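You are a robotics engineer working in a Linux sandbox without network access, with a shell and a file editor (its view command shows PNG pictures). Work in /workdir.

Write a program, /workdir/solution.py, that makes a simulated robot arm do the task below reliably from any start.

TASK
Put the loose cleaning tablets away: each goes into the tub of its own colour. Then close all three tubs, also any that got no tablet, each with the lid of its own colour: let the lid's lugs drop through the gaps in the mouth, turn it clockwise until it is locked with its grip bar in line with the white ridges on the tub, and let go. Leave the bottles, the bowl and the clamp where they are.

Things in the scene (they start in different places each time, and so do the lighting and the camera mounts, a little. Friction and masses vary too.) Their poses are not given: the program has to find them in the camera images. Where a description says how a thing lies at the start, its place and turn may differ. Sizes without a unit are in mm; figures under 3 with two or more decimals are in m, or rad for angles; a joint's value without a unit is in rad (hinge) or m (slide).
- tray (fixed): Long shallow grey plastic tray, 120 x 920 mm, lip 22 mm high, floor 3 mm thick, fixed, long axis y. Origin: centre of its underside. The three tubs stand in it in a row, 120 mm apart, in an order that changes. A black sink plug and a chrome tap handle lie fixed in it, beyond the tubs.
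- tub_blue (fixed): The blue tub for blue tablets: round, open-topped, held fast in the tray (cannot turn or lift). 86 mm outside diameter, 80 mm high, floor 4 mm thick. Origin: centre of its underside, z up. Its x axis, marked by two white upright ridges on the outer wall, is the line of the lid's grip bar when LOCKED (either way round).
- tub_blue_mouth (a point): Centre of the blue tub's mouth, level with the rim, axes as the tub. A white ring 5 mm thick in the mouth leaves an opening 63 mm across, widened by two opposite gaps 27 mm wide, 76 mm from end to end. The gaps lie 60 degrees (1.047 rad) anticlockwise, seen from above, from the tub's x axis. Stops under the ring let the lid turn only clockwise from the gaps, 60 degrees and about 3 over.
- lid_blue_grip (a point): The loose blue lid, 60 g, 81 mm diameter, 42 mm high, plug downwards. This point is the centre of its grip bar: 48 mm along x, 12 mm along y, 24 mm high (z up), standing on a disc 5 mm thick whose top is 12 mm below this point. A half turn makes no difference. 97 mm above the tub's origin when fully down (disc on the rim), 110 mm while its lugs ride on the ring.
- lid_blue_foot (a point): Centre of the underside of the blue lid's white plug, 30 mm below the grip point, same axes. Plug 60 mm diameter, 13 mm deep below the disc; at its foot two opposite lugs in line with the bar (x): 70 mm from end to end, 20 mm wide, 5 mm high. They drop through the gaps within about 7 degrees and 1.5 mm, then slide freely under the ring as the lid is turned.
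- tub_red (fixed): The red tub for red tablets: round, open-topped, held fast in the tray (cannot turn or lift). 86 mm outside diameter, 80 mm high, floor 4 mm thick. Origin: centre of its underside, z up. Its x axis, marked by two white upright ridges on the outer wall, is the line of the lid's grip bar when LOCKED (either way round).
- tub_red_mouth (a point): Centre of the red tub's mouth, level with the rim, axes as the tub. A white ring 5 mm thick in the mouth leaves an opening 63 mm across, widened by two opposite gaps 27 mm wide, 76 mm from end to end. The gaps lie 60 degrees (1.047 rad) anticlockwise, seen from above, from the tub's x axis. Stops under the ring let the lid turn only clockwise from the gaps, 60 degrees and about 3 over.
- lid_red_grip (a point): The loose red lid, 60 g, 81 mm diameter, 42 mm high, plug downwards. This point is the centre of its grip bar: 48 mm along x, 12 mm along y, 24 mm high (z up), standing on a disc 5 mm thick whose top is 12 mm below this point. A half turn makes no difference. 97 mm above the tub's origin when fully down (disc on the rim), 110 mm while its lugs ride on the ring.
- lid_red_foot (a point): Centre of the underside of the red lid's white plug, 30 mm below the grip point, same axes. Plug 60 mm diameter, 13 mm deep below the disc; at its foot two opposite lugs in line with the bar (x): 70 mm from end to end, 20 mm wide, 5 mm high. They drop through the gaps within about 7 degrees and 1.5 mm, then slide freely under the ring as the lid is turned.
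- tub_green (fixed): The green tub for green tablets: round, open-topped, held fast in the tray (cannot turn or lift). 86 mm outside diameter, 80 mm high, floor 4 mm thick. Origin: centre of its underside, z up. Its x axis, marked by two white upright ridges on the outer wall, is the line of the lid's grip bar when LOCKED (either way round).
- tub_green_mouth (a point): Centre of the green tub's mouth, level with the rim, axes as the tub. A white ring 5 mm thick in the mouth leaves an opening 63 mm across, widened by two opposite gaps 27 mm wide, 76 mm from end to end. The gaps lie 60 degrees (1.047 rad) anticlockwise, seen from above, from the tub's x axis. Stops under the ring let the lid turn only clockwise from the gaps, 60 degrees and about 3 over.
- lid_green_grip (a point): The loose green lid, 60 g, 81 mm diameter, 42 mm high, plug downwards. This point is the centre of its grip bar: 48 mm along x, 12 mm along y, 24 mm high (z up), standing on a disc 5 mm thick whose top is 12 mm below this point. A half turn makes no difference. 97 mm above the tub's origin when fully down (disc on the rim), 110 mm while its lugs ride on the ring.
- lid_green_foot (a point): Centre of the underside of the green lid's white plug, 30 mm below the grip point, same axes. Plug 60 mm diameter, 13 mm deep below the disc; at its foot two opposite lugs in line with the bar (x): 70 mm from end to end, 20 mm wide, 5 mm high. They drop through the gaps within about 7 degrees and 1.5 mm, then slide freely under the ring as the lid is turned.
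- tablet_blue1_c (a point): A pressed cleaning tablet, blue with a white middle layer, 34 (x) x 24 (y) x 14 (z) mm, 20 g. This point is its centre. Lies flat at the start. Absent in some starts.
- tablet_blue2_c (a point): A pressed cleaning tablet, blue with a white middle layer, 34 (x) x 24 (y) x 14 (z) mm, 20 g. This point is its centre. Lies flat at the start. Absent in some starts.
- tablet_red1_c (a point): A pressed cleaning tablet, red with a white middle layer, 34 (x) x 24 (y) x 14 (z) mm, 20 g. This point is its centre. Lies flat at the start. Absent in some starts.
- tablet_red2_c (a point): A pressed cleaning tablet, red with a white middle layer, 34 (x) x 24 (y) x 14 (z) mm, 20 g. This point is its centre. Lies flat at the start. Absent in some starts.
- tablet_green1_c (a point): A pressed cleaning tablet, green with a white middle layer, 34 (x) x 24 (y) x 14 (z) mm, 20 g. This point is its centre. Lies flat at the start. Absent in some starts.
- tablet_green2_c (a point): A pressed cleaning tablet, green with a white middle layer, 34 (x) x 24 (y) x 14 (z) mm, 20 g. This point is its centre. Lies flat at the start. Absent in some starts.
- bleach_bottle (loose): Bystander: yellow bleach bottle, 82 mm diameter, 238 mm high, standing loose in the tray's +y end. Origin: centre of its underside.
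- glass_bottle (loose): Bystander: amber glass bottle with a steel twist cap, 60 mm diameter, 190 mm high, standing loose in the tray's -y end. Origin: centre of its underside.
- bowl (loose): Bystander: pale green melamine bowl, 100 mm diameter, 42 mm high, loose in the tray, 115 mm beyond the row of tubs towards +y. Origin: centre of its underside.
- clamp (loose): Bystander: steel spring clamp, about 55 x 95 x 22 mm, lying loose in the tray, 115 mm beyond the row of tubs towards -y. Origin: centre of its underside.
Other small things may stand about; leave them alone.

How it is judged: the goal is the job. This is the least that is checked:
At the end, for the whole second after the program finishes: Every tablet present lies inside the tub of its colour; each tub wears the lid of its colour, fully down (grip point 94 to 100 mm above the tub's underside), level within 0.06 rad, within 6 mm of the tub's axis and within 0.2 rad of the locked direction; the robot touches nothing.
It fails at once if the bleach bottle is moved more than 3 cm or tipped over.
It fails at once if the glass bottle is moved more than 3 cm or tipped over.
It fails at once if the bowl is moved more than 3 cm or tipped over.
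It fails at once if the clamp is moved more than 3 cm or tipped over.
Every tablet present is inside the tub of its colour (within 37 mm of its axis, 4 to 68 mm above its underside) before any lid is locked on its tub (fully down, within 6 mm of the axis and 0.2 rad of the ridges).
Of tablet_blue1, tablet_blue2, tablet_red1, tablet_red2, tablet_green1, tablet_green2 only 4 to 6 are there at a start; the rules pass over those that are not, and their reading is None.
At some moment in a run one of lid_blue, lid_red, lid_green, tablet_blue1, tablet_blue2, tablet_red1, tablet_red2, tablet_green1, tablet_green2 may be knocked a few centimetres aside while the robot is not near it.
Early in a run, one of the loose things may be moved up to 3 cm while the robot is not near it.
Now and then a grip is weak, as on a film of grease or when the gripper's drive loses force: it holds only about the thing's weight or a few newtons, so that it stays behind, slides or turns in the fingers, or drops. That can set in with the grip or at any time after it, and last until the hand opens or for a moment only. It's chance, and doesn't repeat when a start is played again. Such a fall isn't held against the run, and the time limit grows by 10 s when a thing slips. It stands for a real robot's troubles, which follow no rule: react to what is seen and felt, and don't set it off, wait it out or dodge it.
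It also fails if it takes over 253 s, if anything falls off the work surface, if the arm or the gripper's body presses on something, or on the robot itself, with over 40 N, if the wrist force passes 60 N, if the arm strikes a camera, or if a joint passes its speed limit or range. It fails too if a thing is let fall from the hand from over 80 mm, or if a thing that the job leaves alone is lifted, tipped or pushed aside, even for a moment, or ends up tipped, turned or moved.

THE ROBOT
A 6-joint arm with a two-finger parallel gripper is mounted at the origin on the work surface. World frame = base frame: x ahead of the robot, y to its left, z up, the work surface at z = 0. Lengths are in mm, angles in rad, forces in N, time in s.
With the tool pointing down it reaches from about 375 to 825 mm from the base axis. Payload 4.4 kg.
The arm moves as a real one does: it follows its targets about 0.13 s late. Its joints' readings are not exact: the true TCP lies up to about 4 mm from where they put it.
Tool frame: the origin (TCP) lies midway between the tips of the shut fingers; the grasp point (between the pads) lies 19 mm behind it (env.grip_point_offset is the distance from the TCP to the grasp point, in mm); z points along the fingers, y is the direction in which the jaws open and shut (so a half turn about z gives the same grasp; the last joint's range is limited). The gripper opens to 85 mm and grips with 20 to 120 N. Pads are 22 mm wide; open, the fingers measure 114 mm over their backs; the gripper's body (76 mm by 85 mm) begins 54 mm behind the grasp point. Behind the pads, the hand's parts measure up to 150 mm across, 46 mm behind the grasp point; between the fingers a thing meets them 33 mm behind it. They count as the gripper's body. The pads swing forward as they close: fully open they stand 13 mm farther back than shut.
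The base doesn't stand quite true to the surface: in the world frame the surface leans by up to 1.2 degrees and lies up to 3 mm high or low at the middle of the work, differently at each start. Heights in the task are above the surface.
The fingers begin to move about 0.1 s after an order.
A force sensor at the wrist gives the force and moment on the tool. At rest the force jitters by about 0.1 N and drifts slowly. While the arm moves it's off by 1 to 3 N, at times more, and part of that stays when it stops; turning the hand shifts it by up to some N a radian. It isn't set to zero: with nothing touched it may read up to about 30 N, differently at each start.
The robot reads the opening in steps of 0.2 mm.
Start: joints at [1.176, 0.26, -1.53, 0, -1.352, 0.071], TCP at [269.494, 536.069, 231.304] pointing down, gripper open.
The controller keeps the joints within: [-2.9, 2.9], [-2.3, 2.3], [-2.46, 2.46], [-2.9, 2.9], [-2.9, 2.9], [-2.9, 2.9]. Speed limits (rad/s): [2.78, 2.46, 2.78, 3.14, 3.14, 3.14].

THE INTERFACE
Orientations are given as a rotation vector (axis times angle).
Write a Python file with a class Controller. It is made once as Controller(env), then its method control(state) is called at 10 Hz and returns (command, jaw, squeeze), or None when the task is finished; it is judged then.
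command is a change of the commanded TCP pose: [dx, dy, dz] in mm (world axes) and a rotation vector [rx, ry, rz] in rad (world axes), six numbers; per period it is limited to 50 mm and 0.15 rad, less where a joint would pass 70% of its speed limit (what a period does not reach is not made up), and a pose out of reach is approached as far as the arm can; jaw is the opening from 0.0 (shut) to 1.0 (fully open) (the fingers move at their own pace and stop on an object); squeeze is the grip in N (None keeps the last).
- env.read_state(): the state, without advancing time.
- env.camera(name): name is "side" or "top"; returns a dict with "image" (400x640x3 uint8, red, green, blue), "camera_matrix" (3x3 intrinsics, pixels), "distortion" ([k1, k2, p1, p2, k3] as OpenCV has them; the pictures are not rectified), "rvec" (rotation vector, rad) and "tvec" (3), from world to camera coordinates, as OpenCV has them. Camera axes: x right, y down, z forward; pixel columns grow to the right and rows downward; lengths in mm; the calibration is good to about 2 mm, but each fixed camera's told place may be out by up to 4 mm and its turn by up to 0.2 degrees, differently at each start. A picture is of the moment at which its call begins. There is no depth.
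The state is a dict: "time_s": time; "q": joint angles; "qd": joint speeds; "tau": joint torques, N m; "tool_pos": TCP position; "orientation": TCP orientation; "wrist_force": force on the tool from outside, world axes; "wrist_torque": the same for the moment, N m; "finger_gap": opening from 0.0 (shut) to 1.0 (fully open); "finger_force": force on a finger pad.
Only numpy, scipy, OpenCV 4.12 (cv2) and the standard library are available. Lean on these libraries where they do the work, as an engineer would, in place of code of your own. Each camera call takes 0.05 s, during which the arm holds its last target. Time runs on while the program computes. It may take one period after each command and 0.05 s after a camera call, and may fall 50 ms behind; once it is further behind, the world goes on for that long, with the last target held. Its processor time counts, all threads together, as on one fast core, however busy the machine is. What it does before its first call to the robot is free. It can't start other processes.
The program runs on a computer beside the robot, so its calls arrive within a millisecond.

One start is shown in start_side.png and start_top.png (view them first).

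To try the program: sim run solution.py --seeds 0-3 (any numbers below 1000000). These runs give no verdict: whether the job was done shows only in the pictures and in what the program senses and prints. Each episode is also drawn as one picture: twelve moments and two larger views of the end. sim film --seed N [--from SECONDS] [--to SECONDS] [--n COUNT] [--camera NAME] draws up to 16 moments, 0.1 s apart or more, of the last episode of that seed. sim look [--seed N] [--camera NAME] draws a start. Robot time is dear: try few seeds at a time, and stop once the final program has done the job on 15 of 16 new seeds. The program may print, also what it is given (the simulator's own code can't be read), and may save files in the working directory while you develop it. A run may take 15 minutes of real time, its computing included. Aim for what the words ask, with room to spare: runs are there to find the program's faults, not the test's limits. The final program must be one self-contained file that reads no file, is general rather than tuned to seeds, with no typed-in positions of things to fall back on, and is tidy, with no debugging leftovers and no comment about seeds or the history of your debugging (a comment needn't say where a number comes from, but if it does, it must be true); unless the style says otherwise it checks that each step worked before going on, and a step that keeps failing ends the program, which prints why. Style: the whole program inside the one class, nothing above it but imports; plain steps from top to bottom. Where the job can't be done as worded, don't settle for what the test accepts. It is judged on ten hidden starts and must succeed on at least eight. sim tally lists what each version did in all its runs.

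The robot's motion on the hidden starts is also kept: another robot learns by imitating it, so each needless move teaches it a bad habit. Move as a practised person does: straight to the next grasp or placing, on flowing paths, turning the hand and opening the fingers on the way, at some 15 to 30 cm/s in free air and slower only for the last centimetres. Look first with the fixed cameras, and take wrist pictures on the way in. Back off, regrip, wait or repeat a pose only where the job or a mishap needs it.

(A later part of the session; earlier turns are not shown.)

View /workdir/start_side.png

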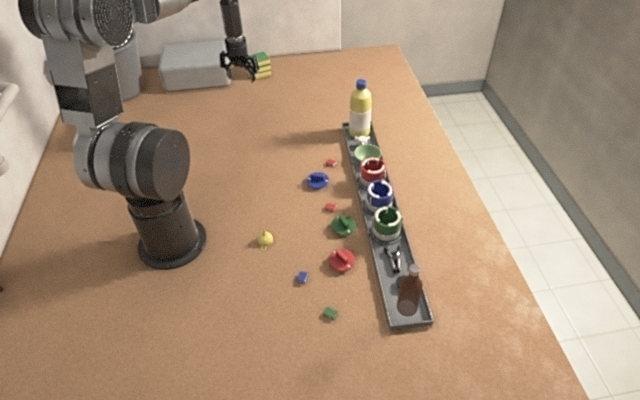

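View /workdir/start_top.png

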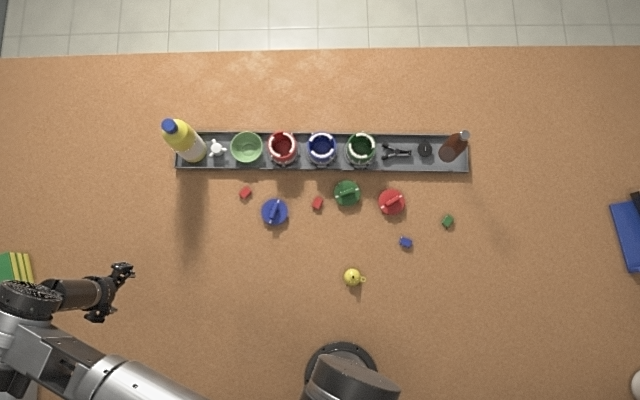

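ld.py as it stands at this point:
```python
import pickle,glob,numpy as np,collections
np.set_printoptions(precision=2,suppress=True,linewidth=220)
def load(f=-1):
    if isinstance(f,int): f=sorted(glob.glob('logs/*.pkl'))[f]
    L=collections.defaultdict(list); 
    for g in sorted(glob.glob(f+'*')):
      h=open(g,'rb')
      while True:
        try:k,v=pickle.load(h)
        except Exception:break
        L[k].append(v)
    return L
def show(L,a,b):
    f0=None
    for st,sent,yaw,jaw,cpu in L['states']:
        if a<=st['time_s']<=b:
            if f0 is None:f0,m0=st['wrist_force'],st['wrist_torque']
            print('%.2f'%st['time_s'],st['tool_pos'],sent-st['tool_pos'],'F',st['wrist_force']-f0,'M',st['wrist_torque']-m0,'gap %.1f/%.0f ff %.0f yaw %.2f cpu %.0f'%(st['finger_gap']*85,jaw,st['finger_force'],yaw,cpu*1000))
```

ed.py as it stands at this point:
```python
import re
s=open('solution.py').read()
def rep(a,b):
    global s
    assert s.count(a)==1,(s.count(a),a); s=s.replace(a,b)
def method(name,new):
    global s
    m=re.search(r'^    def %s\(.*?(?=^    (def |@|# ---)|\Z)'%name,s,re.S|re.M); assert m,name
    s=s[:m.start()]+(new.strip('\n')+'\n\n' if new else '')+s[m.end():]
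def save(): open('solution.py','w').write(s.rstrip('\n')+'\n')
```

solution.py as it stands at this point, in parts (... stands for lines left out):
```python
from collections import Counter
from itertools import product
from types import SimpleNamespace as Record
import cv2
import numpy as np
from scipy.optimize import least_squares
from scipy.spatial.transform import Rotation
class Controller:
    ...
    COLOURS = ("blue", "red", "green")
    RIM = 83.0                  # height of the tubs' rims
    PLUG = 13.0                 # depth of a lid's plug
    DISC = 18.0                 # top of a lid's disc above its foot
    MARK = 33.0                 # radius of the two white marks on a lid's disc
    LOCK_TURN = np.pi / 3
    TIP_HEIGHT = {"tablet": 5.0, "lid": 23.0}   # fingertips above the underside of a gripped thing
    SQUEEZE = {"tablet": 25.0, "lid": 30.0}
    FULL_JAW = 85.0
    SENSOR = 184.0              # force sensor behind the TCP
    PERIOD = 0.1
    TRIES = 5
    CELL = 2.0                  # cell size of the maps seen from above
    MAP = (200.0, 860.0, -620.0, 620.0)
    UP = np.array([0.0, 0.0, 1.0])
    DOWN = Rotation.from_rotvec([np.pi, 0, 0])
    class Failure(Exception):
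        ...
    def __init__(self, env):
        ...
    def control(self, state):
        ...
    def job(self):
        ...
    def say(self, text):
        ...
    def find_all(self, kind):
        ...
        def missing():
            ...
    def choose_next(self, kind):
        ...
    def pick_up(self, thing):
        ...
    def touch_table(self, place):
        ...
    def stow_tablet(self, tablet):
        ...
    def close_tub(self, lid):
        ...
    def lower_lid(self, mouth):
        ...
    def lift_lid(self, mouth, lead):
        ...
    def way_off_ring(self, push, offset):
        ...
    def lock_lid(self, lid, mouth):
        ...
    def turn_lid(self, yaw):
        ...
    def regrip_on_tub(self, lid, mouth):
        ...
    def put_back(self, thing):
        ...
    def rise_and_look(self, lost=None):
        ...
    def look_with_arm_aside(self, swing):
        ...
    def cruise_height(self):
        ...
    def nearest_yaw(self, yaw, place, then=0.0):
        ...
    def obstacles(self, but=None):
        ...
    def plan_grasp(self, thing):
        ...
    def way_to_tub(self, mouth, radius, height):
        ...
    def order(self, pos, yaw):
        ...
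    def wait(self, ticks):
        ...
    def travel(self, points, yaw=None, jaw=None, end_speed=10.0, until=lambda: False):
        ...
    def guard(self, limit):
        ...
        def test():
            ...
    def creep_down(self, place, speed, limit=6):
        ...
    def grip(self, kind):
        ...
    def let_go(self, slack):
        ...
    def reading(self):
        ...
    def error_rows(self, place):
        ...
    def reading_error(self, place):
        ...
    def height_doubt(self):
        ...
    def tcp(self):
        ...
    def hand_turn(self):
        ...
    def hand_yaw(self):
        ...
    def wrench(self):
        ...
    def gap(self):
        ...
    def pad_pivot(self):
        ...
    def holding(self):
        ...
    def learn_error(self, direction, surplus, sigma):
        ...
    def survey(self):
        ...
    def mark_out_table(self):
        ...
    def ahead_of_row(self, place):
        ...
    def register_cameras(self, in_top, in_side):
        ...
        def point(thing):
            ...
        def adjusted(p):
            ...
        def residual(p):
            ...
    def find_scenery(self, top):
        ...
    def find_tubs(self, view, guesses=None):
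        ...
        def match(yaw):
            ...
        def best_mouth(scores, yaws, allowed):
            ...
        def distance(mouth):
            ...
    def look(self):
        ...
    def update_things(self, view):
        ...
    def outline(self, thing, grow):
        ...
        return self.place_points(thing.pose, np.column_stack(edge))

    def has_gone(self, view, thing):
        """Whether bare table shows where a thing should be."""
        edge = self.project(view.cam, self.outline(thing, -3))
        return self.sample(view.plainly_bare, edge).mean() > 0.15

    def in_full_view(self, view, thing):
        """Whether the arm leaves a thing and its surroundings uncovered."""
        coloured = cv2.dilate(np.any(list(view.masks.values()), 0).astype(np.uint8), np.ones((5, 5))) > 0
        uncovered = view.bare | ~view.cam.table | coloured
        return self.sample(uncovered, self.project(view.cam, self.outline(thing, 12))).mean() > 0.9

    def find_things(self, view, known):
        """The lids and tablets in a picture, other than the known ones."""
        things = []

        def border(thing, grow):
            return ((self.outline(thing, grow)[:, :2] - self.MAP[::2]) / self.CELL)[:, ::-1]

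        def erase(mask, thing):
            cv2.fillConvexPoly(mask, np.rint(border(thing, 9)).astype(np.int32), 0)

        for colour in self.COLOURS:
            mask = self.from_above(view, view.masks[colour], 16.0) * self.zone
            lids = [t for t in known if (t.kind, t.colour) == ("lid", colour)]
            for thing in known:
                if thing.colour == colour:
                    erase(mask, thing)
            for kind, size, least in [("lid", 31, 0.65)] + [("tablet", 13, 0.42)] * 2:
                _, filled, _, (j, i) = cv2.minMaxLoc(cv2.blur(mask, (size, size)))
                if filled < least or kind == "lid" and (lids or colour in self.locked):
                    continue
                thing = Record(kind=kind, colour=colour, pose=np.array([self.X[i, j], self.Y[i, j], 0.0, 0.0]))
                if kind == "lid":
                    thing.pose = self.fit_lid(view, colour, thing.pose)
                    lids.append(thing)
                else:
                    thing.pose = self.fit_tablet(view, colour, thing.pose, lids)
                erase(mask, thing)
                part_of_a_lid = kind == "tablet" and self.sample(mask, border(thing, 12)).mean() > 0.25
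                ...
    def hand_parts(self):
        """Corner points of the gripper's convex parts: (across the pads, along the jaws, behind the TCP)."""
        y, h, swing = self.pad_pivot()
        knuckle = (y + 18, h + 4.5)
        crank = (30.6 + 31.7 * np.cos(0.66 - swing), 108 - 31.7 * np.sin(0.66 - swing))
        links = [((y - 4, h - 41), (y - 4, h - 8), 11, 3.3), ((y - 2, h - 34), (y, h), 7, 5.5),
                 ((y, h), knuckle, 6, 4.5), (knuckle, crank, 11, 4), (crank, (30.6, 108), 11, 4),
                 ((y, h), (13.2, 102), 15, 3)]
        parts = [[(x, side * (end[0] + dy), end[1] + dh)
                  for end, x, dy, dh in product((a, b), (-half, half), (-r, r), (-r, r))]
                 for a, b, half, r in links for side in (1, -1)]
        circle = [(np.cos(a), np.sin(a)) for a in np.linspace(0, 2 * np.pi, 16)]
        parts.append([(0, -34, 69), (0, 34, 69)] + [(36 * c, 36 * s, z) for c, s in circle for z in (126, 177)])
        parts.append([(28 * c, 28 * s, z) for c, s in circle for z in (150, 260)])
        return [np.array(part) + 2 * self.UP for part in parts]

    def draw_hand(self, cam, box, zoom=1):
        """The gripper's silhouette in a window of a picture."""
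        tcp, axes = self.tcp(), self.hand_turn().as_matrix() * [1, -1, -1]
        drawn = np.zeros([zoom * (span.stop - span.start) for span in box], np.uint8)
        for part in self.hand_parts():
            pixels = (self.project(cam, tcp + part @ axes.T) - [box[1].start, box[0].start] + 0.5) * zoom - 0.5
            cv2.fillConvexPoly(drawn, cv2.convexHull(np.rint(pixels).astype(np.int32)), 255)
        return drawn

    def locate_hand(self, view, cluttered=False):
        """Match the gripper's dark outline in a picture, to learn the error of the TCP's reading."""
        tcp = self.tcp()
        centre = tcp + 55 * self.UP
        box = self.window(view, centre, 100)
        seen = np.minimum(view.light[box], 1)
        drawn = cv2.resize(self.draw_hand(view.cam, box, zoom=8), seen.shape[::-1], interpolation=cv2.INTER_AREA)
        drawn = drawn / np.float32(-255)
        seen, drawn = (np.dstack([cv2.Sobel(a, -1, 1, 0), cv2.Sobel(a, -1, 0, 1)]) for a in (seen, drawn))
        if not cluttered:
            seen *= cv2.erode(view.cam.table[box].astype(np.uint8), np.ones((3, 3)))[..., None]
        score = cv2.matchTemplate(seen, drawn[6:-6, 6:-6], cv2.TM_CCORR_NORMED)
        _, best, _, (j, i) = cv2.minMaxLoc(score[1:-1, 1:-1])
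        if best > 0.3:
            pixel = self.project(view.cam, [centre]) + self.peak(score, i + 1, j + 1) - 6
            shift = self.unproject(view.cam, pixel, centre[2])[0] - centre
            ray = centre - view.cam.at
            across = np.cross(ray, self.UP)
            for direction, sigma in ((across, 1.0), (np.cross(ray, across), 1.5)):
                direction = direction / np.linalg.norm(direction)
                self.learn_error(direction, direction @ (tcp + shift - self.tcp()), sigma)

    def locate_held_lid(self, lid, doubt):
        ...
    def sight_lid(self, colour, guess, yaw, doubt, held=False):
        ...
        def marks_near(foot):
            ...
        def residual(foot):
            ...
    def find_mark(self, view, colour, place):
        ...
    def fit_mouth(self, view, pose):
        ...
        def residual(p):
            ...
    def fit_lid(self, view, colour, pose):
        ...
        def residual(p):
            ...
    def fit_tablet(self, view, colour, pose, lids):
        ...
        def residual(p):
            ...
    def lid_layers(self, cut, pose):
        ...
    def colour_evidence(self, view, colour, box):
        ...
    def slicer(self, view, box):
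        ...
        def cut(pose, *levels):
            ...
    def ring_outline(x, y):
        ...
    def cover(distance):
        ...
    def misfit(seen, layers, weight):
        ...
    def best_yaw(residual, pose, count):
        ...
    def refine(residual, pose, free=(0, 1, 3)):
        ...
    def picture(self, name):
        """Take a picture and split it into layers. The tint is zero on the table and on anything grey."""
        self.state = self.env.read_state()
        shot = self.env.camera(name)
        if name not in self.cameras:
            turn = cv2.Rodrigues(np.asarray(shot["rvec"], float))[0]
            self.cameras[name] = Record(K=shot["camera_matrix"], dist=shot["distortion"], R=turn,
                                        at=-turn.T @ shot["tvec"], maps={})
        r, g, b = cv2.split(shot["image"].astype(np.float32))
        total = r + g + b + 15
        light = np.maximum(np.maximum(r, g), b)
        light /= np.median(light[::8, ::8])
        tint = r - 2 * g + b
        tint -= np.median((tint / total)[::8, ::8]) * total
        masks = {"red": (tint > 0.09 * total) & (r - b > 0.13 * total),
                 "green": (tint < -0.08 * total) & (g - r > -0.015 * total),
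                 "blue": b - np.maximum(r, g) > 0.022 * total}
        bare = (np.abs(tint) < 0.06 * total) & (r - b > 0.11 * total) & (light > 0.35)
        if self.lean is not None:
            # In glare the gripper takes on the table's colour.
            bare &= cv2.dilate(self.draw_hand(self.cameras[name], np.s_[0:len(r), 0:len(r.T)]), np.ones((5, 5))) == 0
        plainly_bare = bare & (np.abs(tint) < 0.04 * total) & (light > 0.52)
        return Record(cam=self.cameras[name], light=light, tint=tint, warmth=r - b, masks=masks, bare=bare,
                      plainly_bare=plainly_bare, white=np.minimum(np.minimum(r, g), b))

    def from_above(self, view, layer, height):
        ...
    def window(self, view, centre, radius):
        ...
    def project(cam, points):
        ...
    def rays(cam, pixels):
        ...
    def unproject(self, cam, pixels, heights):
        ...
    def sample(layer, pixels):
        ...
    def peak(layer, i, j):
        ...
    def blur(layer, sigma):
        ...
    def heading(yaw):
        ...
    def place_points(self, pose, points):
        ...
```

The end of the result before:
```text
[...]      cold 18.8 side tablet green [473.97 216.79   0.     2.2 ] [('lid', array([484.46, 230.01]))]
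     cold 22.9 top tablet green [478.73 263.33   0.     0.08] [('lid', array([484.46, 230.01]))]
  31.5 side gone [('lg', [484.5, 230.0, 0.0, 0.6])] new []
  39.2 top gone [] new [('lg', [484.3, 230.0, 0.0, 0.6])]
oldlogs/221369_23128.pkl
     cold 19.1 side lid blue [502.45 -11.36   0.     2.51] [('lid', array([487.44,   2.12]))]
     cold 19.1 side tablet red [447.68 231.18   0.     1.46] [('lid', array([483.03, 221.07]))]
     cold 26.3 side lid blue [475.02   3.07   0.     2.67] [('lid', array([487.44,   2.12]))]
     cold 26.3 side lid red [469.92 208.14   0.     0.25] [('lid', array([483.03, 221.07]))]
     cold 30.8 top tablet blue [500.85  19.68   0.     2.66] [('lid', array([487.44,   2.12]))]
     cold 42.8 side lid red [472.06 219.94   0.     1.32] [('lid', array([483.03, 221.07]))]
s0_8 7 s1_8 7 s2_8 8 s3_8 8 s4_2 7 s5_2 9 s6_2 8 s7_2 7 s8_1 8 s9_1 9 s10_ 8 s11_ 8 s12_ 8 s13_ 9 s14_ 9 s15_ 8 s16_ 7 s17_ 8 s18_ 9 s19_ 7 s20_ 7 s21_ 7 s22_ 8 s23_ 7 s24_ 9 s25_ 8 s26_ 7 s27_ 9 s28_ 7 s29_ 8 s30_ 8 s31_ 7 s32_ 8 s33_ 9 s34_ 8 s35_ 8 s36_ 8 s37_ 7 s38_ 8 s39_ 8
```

```bash
cd /workdir && cat > v7.py <<'E'
from ld import *
import cv2,sys,time
from solution import *
T=[]
for f,t,nm,xy in [('oldlogs/221369_23125.pkl',30.9,'top',(492,93)),('oldlogs/221369_23127.pkl',31.5,'side',(484,230)),('oldlogs/221369_23127.pkl',16.9,'top',(484,230)),('oldlogs/221369_23127.pkl',10.5,'top',(484,10)),('logs/222282_7751.pkl',24.9,'side',(509,191)),('logs/222282_7752.pkl',28.0,'side',(533,318))]:
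    L=load(f); S=L['shots']; cur={}
    env=Record(camera=lambda n:cur[n],read_state=lambda:cur['st'])
    c=Controller(env); cur.update(top=S[0][2],side=S[1][2],st=S[0][1]); c.survey()
    n,st,d,tag=min([s for s in S if s[0]==nm],key=lambda s:abs(s[1]['time_s']-t))
    cur[n]=d;cur['st']=st; v=c.picture(n); b=c.window(v,np.array([*xy,10]),110)
    im=d['image'][...,::-1]; m=np.dstack([v.plainly_bare,v.bare,~v.cam.table]).astype(np.uint8)*255
    T.append(np.vstack([cv2.resize(a[b],(260,260),interpolation=0) for a in (im,m)]))
cv2.imwrite('a.png',np.hstack(T))
E
python3 v7.py
```

View /workdir/a.png

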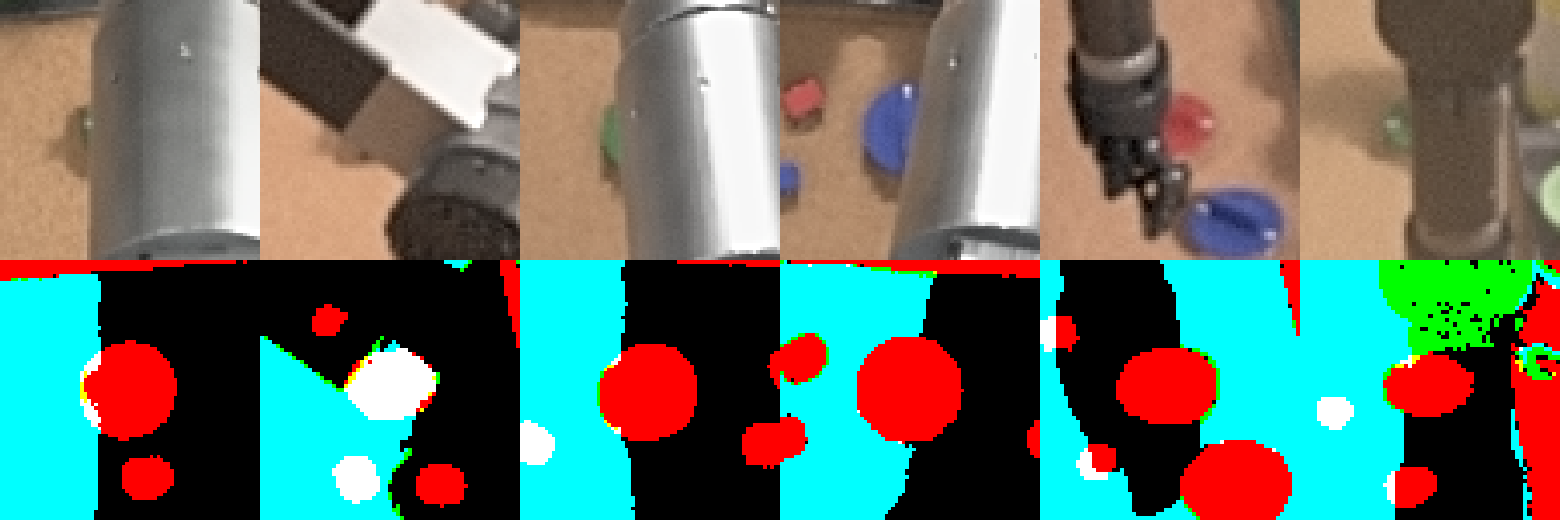

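```bash
cd /workdir && cat > k.py <<'E'
from ld import *
import cv2
from solution import *
S=[s[0] for f in glob.glob('logs/*.pkl') for s in load(f)['states']]
q=np.array([s['q'] for s in S]); P=np.array([s['tool_pos'] for s in S]); print(q.min(0),q.max(0))
r=P[:,0]*np.cos(q[:,0])+P[:,1]*np.sin(q[:,0]); t=-P[:,0]*np.sin(q[:,0])+P[:,1]*np.cos(q[:,0]); print('lat',t.mean(),t.std())
a=q[:,1]; b=q[:,1]-q[:,2]; c=b-q[:,4]; print('c',c.mean(),c.std())
o=np.ones_like(a);z=0*o
A=np.vstack([np.c_[o,z,np.sin(a),np.cos(a),np.sin(b),np.cos(b),np.sin(c)],np.c_[z,o,np.cos(a),-np.sin(a),np.cos(b),-np.sin(b),np.cos(c)]])
x,res,*_=np.linalg.lstsq(A,np.r_[r,P[:,2]],rcond=None); print(x,np.sqrt(res/len(A)))
E
python3 k.py
```

```text
[-0.63 -0.09 -2.19 -0.02 -1.35 -2.19] [ 1.18  0.68 -1.27  0.02 -0.81  2.58]
lat -43.63526254979724 3.0949446972595838
c 3.1359564306944776 0.011701546399353923
[ -0.31 362.26 376.01  -0.08 514.16  -0.62 382.96] [0.43]
```

```bash
cd /workdir && cat > e8.py <<'E'
from ed import *
rep('''            # In glare the gripper takes on the table's colour.
            bare &= cv2.dilate(self.draw_hand(self.cameras[name], np.s_[0:len(r), 0:len(r.T)]), np.ones((5, 5))) == 0
        plainly_bare = bare & (np.abs(tint) < 0.04 * total) & (light > 0.52)
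        return Record(cam=self.cameras[name], light=light, tint=tint, warmth=r - b, masks=masks, bare=bare,
                      plainly_bare=plainly_bare, white=np.minimum(np.minimum(r, g), b))
''','''            # Parts of the robot mirror the table, so colour alone does not tell them from it.
            hidden = cv2.dilate(self.draw(self.cameras[name], self.hand_parts() + self.arm_parts(),
                                          [slice(0, size) for size in r.shape]), np.ones((5, 5))) > 0
        bare &= ~hidden
        return Record(cam=self.cameras[name], light=light, tint=tint, warmth=r - b, masks=masks, hidden=hidden,
                      bare=bare, plainly_bare=bare & (np.abs(tint) < 0.04 * total) & (light > 0.45),
                      white=np.minimum(np.minimum(r, g), b))
''')
rep('''        if self.lean is not None:
''','''        hidden = np.zeros_like(bare)
        if self.lean is not None:
''')
method('draw_hand','''
    def arm_parts(self):
        """Points round the upper arm, the forearm and the wrist, generously."""
        turn, tilt = self.state["q"][:2]
        shoulder = 362 * self.UP
        elbow = shoulder + 376 * (np.sin(tilt) * self.heading(turn) + np.cos(tilt) * self.UP)
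        wrist, flange = (self.tcp() + height * self.UP for height in (383, 225))
        ball = np.array([p / np.linalg.norm(p) for p in product((-1, 0, 1), repeat=3) if any(p)])
        return [np.vstack([a + radius * ball, b + radius * ball])
                for a, b, radius in ((shoulder, elbow, 90), (elbow, wrist, 85), (wrist, flange, 50))]

    def draw(self, cam, parts, box, zoom=1):
        """The silhouette of convex parts in a window of a picture."""
        drawn = np.zeros([zoom * (span.stop - span.start) for span in box], np.uint8)
        for part in parts:
            pixels = (self.project(cam, part) - [box[1].start, box[0].start] + 0.5) * zoom - 0.5
            cv2.fillConvexPoly(drawn, cv2.convexHull(np.rint(pixels).astype(np.int32)), 255)
        return drawn
''')
rep('''cv2.resize(self.draw_hand(view.cam, box, zoom=8), seen.shape[::-1], interpolation=cv2.INTER_AREA)
        drawn = drawn / np.float32(-255)
''','''self.draw(view.cam, self.hand_parts(), box, zoom=8)
        drawn = cv2.resize(drawn, seen.shape[::-1], interpolation=cv2.INTER_AREA) / np.float32(-255)
''')
rep('''        return [np.array(part) + 2 * self.UP for part in parts]
''','''        tcp, axes = self.tcp(), self.hand_turn().as_matrix() * [1, -1, -1]
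        return [tcp + (np.array(part) + 2 * self.UP) @ axes.T for part in parts]
''')
rep('''"""Corner points of the gripper's convex parts: (across the pads, along the jaws, behind the TCP)."""''','''"""Corner points of the gripper's convex parts, given as (across the pads, along the jaws, behind the TCP)."""''')
method('in_full_view','''
    def in_full_view(self, view, thing):
        """Whether the arm leaves a thing and its surroundings uncovered."""
        coloured = cv2.dilate(np.any(list(view.masks.values()), 0).astype(np.uint8), np.ones((5, 5))) > 0
        around = self.project(view.cam, self.outline(thing, 10))
        uncovered = (view.bare | ~view.cam.table | coloured) & ~view.hidden
        return self.sample(uncovered, around).mean() > 0.9
''')
save()
E
python3 e8.py; cat > v8.py <<'E'
from ld import *
import cv2,sys,time
from solution import *
T=[]
for f in sorted(glob.glob('logs/*.pkl'))[:2]:
    L=load(f); S=L['shots']; cur={}
    env=Record(camera=lambda n:cur[n],read_state=lambda:cur['st'])
    c=Controller(env); cur.update(top=S[0][2],side=S[1][2],st=S[0][1]); c.survey()
    for n,st,d,tag in S[2:11]:
        cur[n]=d;cur['st']=st; t0=time.process_time(); v=c.picture(n); t1=time.process_time()-t0
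        im=d['image'][...,::-1].copy(); cv2.drawContours(im,cv2.findContours(v.hidden.astype(np.uint8),1,1)[0],-1,(0,255,255)); T.append(cv2.resize(im,(533,333)))
print(t1)
cv2.imwrite('a.png',np.vstack([np.hstack(T[i:i+3]) for i in range(0,15,3)]))
E
python3 v8.py; python3 v6.py
```

View /workdir/a.png

```text
0.016610239999999443
logs/222282_7750.pkl
logs/222282_7751.pkl
  16.8 top gone [('lg', [524.5, -293.0, 0.0, 2.2])] new [('lg', [566.7, -283.9, 0.0, 2.2])]
logs/222282_7752.pkl
  16.9 top gone [('tb', [378.3, -221.1, 0.0, 0.1])] new []
  21.7 side gone [] new [('tg', [535.6, -155.6, 0.0, 1.6])]
     cold 26.3 top tablet blue [503.96 -18.8    0.    -0.15] [('lid', array([498.23, -47.83]))]
logs/222282_7753.pkl
  16.1 side gone [] new [('tb', [515.9, 87.9, 0.0, 1.0])]
  48.2 side gone [('lr', [485.6, 18.7, 0.0, 3.0])] new [('lr', [496.5, 83.9, 0.0, 3.0])]
     cold 63.0 side lid blue [ 528.27 -174.42    0.      2.44] []
oldlogs/221369_23125.pkl
oldlogs/221369_23127.pkl
oldlogs/221369_23128.pkl
     cold 30.8 top tablet blue [500.85  19.68   0.     2.66] [('lid', array([487.44,   2.12]))]
```

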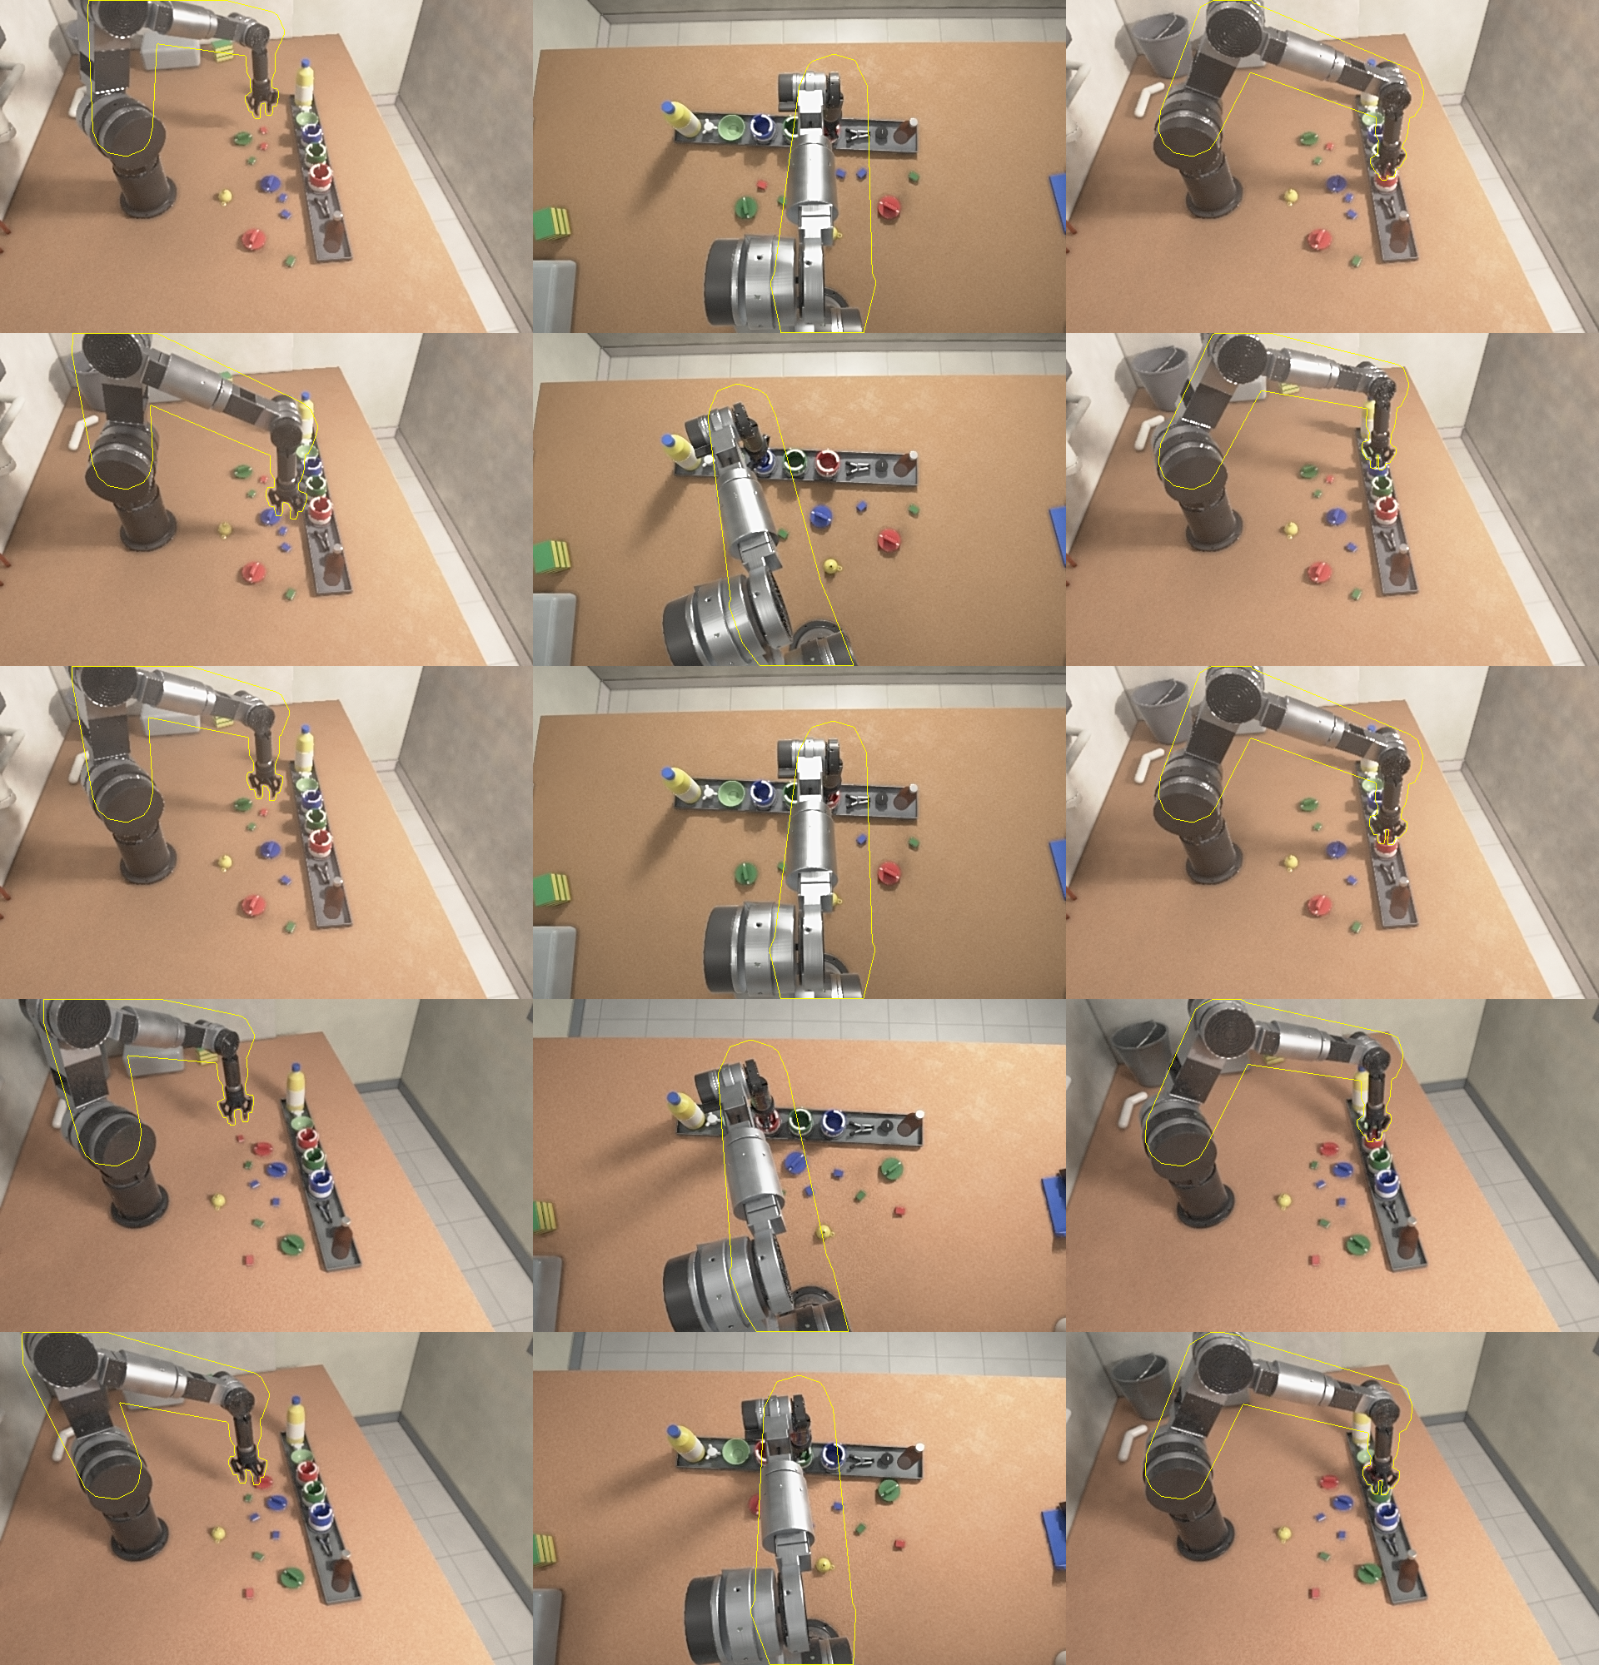

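```bash
cd /workdir && cat > e9.py <<'E'
from ed import *
method('arm_parts','''
    def arm_parts(self):
        """Points round the elbow, the forearm and the wrist, generously."""
        turn, tilt = self.state["q"][:2]
        left = self.heading(turn + np.pi / 2)
        elbow = 362 * self.UP + 376 * (np.sin(tilt) * self.heading(turn) + np.cos(tilt) * self.UP) + 15 * left
        wrist, flange = (self.tcp() + height * self.UP for height in (383, 225))
        ball = np.array([p / np.linalg.norm(p) for p in product((-1, 0, 1), repeat=3) if any(p)])
        limbs = ((elbow, elbow + 100 * left, 105), (elbow, wrist + 55 * left, 66),
                 (wrist, wrist + 95 * left, 62), (wrist, flange, 45))
        return [np.vstack([a + radius * ball, b + radius * ball]) for a, b, radius in limbs]
''')
save()
E
python3 e9.py; python3 v8.py; python3 v6.py; cat > v9.py <<'E'
from ld import *
import cv2,sys,time
from solution import *
f='logs/222282_7752.pkl'
L=load(f); S=L['shots']; cur={}
env=Record(camera=lambda n:cur[n],read_state=lambda:cur['st'])
c=Controller(env); cur.update(top=S[0][2],side=S[1][2],st=S[0][1]); c.survey()
o=c.in_full_view
def iv(v,t):
    a=c.project(v.cam,c.outline(t,10)); print('   ',t.kind,t.colour,t.pose,o(v,t),c.sample(v.hidden,a).mean(),c.sample(v.bare,a).mean()); return o(v,t)
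c.in_full_view=iv
K=[t for t in c.things if abs(t.pose[1]+221)>5]
for n,st,d,tag in S[2:]:
    if st['time_s']>16:
        cur[n]=d;cur['st']=st; print(n,st['time_s']); print(len(c.find_things(c.picture(n),K)))
E
python3 v9.py
```

View /workdir/a.png

```text
0.015899361000000667
logs/222282_7750.pkl
logs/222282_7751.pkl
  16.8 top gone [('lg', [524.5, -293.0, 0.0, 2.2])] new [('lg', [566.7, -283.9, 0.0, 2.2])]
logs/222282_7752.pkl
  16.9 top gone [('tb', [378.3, -221.1, 0.0, 0.1])] new [('tb', [423.5, -229.9, 0.0, 0.1])]
  21.7 side gone [] new [('tg', [535.6, -155.6, 0.0, 1.6])]
logs/222282_7753.pkl
  16.1 side gone [] new [('tb', [515.9, 87.9, 0.0, 1.0])]
  48.2 top gone [('lr', [485.6, 18.7, 0.0, 3.0])] new []
  48.2 side gone [] new [('lr', [496.5, 83.9, 0.0, 3.0])]
     cold 63.0 side lid blue [ 528.27 -174.42    0.      2.44] []
oldlogs/221369_23125.pkl
oldlogs/221369_23127.pkl
oldlogs/221369_23128.pkl
top 16.875
    tablet blue [ 423.47 -229.88    0.      0.09] True 0.0 1.0
1
side 16.925
0
side 18.575
0
side 21.725
0
top 21.775
    tablet blue [ 423.56 -229.87    0.      0.08] False 0.75 0.25
0
side 22.425
0
top 26.275
    tablet blue [ 422.9  -229.92    0.      0.1 ] False 0.6875 0.3125
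0
side 26.325
0
side 27.975
0
```

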